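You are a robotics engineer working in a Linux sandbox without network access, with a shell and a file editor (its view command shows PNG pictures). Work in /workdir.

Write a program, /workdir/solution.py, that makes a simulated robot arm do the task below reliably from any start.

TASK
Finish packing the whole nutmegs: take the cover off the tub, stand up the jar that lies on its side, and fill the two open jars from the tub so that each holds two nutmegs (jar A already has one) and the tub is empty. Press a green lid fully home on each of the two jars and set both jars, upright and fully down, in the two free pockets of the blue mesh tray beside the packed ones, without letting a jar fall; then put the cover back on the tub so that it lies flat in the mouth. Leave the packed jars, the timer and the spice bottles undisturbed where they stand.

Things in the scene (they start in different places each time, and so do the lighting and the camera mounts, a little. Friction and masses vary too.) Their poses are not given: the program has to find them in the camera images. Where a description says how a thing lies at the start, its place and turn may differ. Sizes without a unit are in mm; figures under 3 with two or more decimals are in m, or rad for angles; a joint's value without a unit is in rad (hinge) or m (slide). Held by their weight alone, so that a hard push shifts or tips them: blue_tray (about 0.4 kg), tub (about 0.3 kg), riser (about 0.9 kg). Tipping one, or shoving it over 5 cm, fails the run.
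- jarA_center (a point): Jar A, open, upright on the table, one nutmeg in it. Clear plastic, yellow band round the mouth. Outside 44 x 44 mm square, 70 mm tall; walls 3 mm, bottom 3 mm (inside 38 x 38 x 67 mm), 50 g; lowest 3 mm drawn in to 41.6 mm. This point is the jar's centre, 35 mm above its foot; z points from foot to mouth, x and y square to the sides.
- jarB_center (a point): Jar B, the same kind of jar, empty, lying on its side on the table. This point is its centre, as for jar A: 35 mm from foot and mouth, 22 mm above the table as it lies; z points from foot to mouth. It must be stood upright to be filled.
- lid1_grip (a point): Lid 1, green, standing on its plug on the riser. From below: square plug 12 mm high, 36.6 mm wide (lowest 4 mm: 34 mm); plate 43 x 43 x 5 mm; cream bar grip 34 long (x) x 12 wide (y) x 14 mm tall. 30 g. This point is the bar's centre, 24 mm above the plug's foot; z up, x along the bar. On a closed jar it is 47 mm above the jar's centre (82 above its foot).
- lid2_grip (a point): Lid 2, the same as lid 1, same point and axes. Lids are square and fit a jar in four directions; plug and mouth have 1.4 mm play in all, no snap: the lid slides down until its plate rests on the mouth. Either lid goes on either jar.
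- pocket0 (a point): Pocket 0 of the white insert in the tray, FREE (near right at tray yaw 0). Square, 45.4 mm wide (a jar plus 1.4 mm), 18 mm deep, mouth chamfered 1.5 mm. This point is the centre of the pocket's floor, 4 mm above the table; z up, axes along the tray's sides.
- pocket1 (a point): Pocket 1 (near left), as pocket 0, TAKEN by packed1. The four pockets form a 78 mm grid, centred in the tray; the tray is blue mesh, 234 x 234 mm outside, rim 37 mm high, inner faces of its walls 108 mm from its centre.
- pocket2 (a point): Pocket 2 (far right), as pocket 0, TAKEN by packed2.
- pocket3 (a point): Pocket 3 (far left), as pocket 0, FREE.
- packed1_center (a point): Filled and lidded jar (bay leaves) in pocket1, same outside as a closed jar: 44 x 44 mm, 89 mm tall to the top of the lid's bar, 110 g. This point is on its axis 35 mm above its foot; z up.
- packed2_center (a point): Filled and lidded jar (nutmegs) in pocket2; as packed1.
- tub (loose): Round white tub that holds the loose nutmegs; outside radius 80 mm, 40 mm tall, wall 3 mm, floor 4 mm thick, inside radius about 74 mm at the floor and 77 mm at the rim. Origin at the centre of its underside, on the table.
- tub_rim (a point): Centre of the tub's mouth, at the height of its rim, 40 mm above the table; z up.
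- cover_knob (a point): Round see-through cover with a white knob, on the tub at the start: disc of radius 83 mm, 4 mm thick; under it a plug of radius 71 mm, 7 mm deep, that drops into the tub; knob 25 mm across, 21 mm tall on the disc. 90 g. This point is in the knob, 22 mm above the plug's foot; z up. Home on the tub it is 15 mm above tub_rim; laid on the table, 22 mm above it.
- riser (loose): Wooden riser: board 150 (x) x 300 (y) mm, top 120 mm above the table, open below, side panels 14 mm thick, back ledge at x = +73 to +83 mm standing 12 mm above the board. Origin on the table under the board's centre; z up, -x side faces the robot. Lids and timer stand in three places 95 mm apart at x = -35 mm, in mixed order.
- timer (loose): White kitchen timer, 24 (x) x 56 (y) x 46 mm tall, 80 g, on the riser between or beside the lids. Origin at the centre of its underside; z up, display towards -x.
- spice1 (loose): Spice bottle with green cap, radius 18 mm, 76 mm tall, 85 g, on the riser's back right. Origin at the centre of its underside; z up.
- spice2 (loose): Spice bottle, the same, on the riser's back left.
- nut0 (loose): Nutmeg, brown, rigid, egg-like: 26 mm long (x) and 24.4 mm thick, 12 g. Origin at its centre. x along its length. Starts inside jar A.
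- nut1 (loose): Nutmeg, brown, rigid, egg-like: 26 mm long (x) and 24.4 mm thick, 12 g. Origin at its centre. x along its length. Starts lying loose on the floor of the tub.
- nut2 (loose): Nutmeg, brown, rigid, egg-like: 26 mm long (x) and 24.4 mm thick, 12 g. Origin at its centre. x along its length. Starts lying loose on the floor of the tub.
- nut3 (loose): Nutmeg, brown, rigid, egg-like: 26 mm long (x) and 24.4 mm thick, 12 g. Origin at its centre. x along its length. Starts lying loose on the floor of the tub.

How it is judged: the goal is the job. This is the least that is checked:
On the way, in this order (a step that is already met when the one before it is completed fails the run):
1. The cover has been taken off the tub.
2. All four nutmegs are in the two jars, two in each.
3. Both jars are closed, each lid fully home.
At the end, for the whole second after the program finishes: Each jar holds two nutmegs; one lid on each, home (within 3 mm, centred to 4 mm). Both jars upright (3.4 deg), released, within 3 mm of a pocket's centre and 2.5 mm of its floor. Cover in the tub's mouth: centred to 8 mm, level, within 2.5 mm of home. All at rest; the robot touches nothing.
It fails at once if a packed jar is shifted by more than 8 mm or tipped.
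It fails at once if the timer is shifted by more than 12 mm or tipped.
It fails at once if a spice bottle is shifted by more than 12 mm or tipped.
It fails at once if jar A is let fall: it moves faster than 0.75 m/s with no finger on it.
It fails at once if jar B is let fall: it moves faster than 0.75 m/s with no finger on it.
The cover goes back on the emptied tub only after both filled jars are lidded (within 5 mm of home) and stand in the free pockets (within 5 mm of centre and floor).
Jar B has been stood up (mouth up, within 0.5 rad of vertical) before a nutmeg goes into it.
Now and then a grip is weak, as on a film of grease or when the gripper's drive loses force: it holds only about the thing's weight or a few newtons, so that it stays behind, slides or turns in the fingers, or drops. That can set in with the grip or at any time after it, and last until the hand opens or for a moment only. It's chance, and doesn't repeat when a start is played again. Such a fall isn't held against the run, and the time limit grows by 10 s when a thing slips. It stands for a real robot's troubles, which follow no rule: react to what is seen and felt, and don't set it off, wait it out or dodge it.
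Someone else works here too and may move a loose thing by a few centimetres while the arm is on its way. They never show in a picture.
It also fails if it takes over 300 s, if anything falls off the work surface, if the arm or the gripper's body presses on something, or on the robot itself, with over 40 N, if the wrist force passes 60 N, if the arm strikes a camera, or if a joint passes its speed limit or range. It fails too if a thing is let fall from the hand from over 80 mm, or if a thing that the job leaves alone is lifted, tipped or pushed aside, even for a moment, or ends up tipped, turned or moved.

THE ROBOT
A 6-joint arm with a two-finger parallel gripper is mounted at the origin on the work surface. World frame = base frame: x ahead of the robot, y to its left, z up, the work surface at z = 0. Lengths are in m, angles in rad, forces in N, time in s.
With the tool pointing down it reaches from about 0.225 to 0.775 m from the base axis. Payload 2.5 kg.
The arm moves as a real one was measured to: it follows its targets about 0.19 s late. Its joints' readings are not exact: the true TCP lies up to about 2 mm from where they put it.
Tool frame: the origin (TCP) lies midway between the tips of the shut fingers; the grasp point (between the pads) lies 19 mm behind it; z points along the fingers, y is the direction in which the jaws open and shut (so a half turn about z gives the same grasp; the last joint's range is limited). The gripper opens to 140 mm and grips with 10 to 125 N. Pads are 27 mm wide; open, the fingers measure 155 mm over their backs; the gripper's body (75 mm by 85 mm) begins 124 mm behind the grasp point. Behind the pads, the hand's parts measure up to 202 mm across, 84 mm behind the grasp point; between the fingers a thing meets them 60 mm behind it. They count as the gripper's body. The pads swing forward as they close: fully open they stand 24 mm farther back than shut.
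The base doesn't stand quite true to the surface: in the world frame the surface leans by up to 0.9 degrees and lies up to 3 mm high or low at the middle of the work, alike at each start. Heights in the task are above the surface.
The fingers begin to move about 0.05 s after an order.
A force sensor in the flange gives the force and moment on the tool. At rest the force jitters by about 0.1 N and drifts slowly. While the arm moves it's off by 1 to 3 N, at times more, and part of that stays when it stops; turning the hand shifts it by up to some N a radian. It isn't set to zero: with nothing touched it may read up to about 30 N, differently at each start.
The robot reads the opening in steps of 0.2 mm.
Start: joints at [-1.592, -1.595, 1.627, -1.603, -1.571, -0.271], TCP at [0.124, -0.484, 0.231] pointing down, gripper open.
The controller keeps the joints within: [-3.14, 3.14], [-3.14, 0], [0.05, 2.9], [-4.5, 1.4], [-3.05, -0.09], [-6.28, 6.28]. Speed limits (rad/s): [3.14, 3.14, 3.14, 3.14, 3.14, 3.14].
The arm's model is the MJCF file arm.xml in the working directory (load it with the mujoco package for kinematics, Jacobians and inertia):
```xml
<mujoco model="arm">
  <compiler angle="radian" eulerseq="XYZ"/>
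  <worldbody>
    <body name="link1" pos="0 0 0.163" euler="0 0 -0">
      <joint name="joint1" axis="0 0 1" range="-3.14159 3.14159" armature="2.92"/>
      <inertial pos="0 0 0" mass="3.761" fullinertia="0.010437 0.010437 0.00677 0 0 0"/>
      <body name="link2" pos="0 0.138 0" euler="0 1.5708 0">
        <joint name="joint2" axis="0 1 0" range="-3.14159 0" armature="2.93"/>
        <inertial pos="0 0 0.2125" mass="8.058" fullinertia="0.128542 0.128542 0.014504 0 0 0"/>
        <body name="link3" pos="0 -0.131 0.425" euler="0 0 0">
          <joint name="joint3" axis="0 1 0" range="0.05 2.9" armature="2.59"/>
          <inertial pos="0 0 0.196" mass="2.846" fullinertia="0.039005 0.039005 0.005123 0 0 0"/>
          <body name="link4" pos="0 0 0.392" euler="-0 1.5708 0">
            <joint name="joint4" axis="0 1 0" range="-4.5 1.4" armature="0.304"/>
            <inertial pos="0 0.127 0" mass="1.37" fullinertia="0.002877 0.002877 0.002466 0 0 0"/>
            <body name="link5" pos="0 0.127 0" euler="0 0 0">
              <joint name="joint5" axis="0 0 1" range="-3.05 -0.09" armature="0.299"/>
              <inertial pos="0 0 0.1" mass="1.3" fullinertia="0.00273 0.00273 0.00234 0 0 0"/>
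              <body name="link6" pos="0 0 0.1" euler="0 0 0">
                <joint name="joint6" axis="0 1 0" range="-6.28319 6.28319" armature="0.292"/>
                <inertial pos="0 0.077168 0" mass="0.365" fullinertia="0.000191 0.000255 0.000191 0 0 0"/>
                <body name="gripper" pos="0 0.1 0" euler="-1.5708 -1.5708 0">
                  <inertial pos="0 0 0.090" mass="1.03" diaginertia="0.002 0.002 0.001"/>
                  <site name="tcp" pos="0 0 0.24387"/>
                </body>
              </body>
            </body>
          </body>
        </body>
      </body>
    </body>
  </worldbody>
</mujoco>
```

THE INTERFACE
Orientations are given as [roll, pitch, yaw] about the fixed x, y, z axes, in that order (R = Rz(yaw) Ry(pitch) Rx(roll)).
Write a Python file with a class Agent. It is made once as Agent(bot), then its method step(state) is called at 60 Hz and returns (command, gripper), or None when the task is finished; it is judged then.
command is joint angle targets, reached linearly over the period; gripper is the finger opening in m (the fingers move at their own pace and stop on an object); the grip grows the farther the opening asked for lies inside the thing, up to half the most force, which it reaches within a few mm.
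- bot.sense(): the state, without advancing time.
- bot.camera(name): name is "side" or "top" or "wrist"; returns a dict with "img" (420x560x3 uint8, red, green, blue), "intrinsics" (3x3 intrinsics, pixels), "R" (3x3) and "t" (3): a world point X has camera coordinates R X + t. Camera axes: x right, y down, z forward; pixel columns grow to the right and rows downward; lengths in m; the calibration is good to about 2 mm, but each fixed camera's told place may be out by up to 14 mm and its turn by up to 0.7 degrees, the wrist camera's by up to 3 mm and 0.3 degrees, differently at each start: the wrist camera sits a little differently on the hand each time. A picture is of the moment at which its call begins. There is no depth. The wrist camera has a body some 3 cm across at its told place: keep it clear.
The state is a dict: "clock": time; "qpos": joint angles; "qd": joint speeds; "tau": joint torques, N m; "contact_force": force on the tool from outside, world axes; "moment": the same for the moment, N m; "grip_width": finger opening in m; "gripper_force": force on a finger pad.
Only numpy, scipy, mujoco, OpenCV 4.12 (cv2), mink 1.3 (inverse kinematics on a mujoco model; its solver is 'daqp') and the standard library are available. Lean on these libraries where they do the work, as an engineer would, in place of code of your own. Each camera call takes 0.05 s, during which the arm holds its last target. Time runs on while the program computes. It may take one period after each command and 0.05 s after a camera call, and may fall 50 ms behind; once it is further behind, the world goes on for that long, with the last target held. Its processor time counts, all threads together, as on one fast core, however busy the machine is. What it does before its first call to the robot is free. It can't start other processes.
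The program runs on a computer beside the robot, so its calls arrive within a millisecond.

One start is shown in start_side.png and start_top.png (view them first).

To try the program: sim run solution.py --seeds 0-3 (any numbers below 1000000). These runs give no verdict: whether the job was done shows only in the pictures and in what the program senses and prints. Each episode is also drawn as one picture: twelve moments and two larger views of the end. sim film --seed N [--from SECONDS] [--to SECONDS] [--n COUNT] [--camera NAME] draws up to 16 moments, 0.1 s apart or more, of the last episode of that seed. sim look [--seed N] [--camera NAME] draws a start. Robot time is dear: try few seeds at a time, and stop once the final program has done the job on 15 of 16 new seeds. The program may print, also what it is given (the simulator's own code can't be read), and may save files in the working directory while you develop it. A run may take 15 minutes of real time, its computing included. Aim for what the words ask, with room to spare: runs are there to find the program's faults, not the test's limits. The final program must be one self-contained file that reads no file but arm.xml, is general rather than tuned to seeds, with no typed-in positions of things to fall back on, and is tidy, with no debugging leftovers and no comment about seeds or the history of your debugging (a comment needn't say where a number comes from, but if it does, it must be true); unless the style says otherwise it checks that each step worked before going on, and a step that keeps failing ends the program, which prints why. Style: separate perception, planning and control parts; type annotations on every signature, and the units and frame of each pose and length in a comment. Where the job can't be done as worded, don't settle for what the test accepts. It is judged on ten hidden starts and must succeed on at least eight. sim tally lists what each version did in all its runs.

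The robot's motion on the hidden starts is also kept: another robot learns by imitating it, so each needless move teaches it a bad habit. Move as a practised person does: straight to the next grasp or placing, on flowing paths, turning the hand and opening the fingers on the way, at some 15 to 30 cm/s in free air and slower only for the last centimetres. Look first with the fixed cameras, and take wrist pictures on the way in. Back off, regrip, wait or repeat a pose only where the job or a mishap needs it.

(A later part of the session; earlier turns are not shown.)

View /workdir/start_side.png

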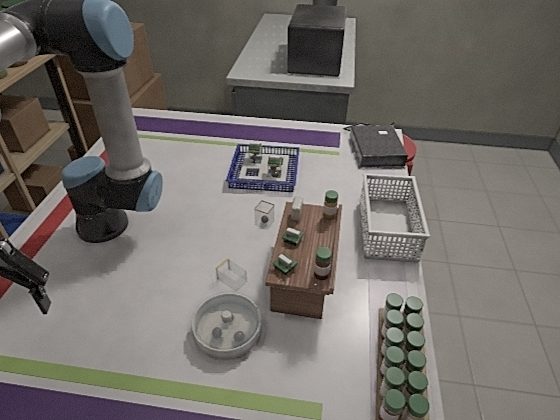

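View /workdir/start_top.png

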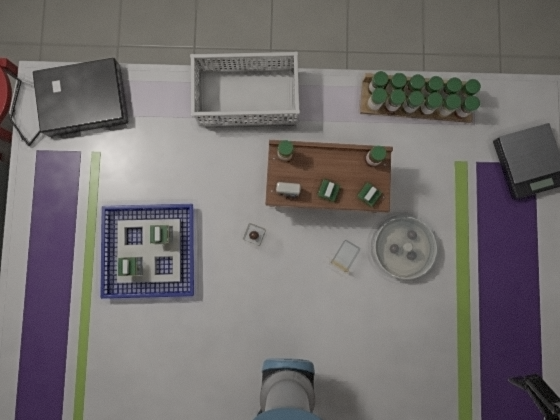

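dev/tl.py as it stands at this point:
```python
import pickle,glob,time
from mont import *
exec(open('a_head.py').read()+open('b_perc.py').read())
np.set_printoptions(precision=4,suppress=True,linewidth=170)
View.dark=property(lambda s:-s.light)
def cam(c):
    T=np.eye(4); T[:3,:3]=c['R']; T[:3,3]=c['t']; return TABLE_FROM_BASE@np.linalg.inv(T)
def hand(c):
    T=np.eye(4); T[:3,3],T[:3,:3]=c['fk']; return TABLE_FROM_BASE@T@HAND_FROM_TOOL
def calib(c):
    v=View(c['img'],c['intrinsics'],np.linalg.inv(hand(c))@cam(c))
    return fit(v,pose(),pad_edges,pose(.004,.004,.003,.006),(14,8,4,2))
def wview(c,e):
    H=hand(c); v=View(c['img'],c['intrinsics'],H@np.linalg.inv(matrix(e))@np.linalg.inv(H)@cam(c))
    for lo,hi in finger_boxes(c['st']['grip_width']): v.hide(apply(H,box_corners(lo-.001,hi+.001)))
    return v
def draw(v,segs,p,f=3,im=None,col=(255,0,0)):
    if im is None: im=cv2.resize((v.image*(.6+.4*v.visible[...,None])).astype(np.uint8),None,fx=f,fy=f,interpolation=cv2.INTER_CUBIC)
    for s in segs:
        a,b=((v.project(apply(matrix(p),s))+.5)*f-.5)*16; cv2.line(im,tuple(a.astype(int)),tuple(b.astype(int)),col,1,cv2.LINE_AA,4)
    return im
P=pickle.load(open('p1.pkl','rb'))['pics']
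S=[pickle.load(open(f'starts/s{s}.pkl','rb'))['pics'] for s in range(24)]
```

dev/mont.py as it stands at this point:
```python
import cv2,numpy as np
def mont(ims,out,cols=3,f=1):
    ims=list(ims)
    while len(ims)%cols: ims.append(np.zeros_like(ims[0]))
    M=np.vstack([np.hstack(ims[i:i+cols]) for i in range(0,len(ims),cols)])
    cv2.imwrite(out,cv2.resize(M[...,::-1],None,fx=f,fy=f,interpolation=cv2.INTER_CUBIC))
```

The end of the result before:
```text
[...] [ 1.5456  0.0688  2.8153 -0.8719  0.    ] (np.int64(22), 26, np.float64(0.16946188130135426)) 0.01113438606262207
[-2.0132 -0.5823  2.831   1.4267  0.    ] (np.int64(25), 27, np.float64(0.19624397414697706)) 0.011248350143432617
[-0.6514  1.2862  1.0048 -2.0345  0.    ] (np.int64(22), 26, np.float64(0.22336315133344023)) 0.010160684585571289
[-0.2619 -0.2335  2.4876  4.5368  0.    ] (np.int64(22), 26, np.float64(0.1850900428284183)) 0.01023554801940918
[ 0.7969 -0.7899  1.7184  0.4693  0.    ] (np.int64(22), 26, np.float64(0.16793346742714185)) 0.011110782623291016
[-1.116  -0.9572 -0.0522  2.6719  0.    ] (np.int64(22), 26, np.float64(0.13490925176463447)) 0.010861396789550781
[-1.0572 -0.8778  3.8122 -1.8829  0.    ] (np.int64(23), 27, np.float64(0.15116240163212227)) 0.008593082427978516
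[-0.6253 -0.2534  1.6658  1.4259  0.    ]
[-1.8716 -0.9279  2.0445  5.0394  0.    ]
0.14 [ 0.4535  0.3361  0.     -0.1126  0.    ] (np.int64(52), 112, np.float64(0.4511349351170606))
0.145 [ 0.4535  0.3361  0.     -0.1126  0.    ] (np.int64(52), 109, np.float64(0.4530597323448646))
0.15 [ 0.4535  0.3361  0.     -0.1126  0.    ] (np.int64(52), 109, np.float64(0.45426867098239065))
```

```bash
cd /workdir/dev; cat > t2.py <<'E'
from tl import *
e=calib(P[2]); v=wview(P[13],e); p=fit(v,pose(.463,.341,0,-.08),tray_edges,ON_SUPPORT,(16,12,8,4,2))
a=draw(v,np.concatenate([tray_edges(v,p)[0].segments,loop(square(.117,.037))]),p)[:1100,200:1400]
c=P[2]; v=View(c['img'],c['intrinsics'],np.linalg.inv(hand(c))@cam(c))
b=draw(v,pad_edges(v,e)[0].segments,e,6); 
b=np.vstack([b[1450:2000,500:1050],b[1450:2000,2550:3100]])
mont([np.hstack([a,b])],'m.png',1)
E
python t2.py
```

View /workdir/dev/m.png

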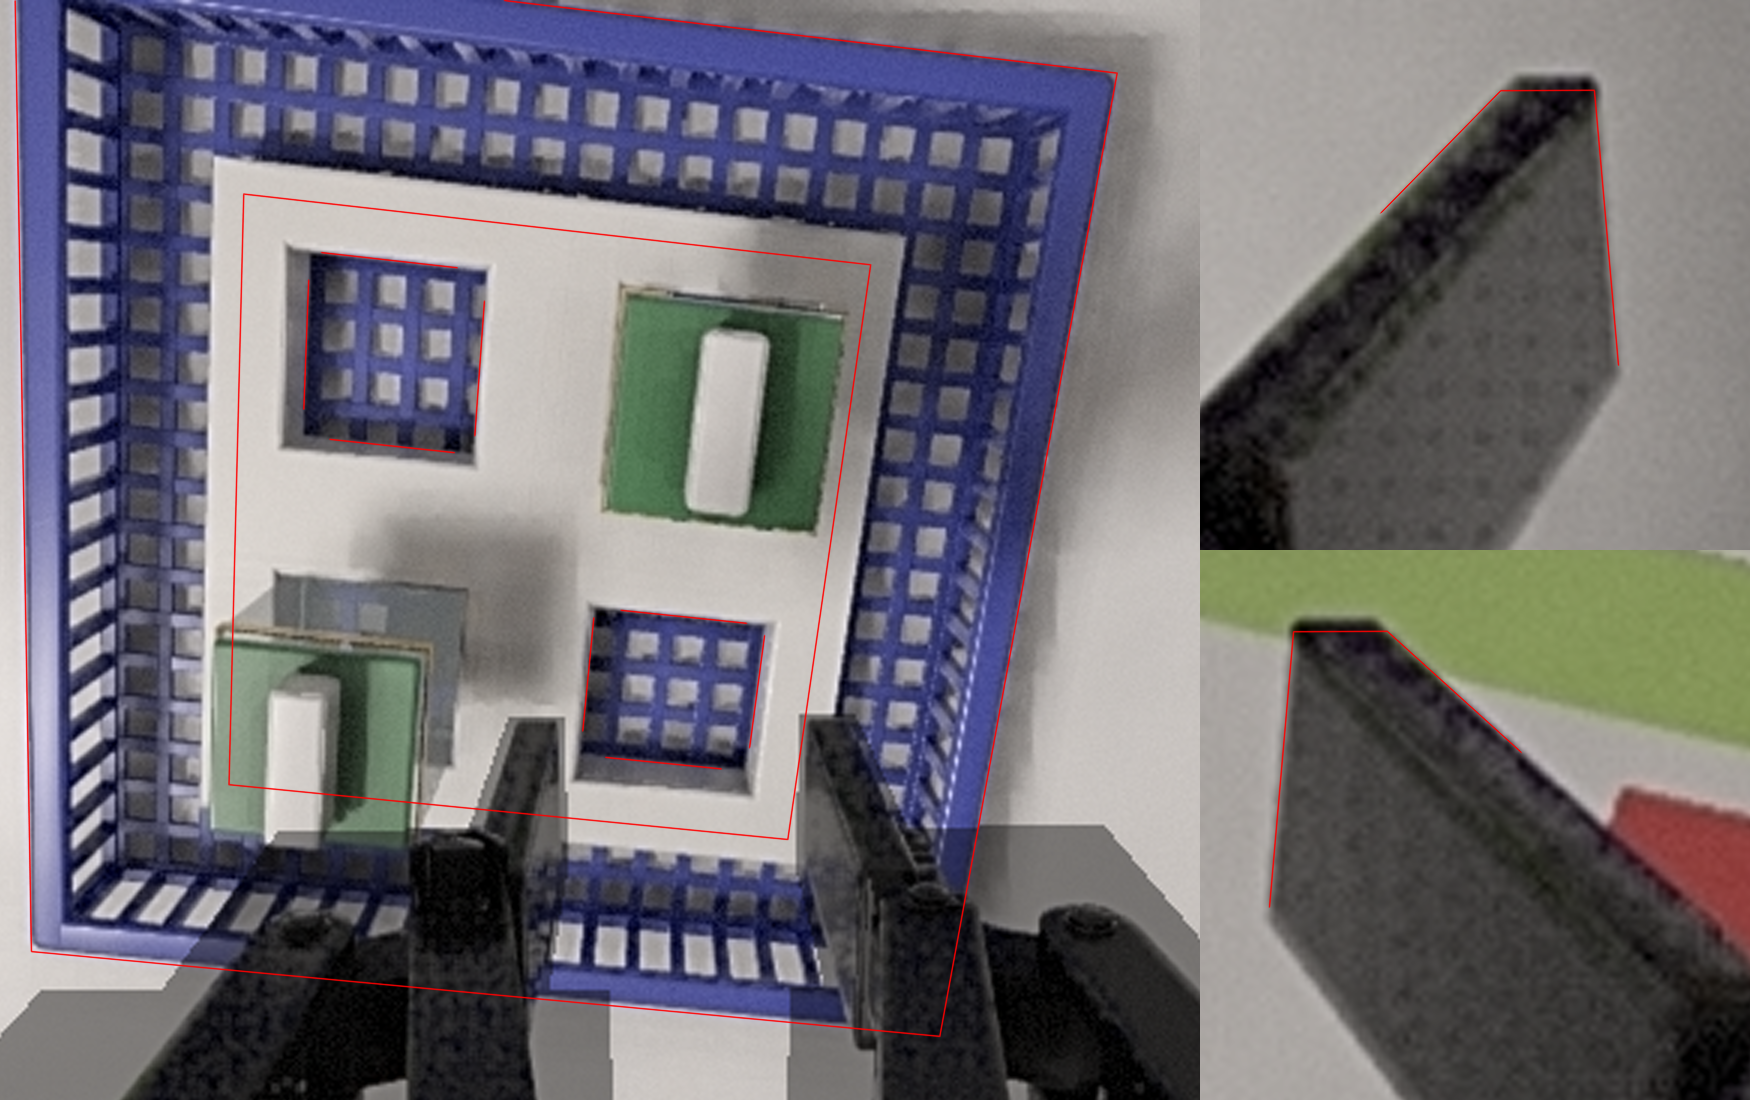

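```bash
cd /workdir; cat dev/core.py > dev/p4.py; cat >> dev/p4.py <<'E'
class Agent(Base):
    out='dev/p4.pkl'
    def run(s):
        c=s.pic('top'); s.pic('side'); s.pic()
        P=lambda u,v,z: back(c,((u-616)/1.4+60,v/1.4+110),z)
        tub=P(1076,214,.06); A=P(888,218,.03); B=P(962,190,.02); l1=P(960,88,.15); tr=P(768,197,.02)
        print(tub,A,B,l1,tr)
        s.grip=.05
        for tag,p,zs,yaws in [('tub',tub,(.2,.1),(-1.3,0)),('lid',l1,(.26,.2),(0,1.57,3.14)),('A',A,(.2,.1),(3.14,1.57,0,-1.57)),('B',B,(.2,.1),(-1.57,0)),('tray',tr,(.2,.12),(0,1.57,3.14))]:
            for i,y in enumerate(yaws):
                for z in (zs if i==0 else zs[1:]):
                    yield from s.move([*p[:2],z,y,0],wait=.25); s.pic(tag=tag)
            yield from s.move([*p[:2],zs[0],y,0])
E
sim run dev/p4.py --seeds 1; cd dev; python -c "
import pickle;from mont import *
D=pickle.load(open('p4.pkl','rb')); mont([c['img'] for c in D['pics'][3:]],'m.png',4,.8)"
```

View /workdir/dev/m.png

```text
seed 1: ran (37.65 s)
  peaks (forces smoothed over 0.04 s; joint_speed as a share of its limit): {'wrist_N': 1.76, 'joint_speed': 0.48}
  printed:
    [ 0.4121 -0.2457  0.06  ] [0.4121 0.0868 0.03  ] [ 0.4604 -0.0488  0.02  ] [ 0.6238 -0.0436  0.15  ] [0.4549 0.3072 0.02  ]
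seed 1 drawn, picture: /workdir/pics/film_32_1.png
1 run
```

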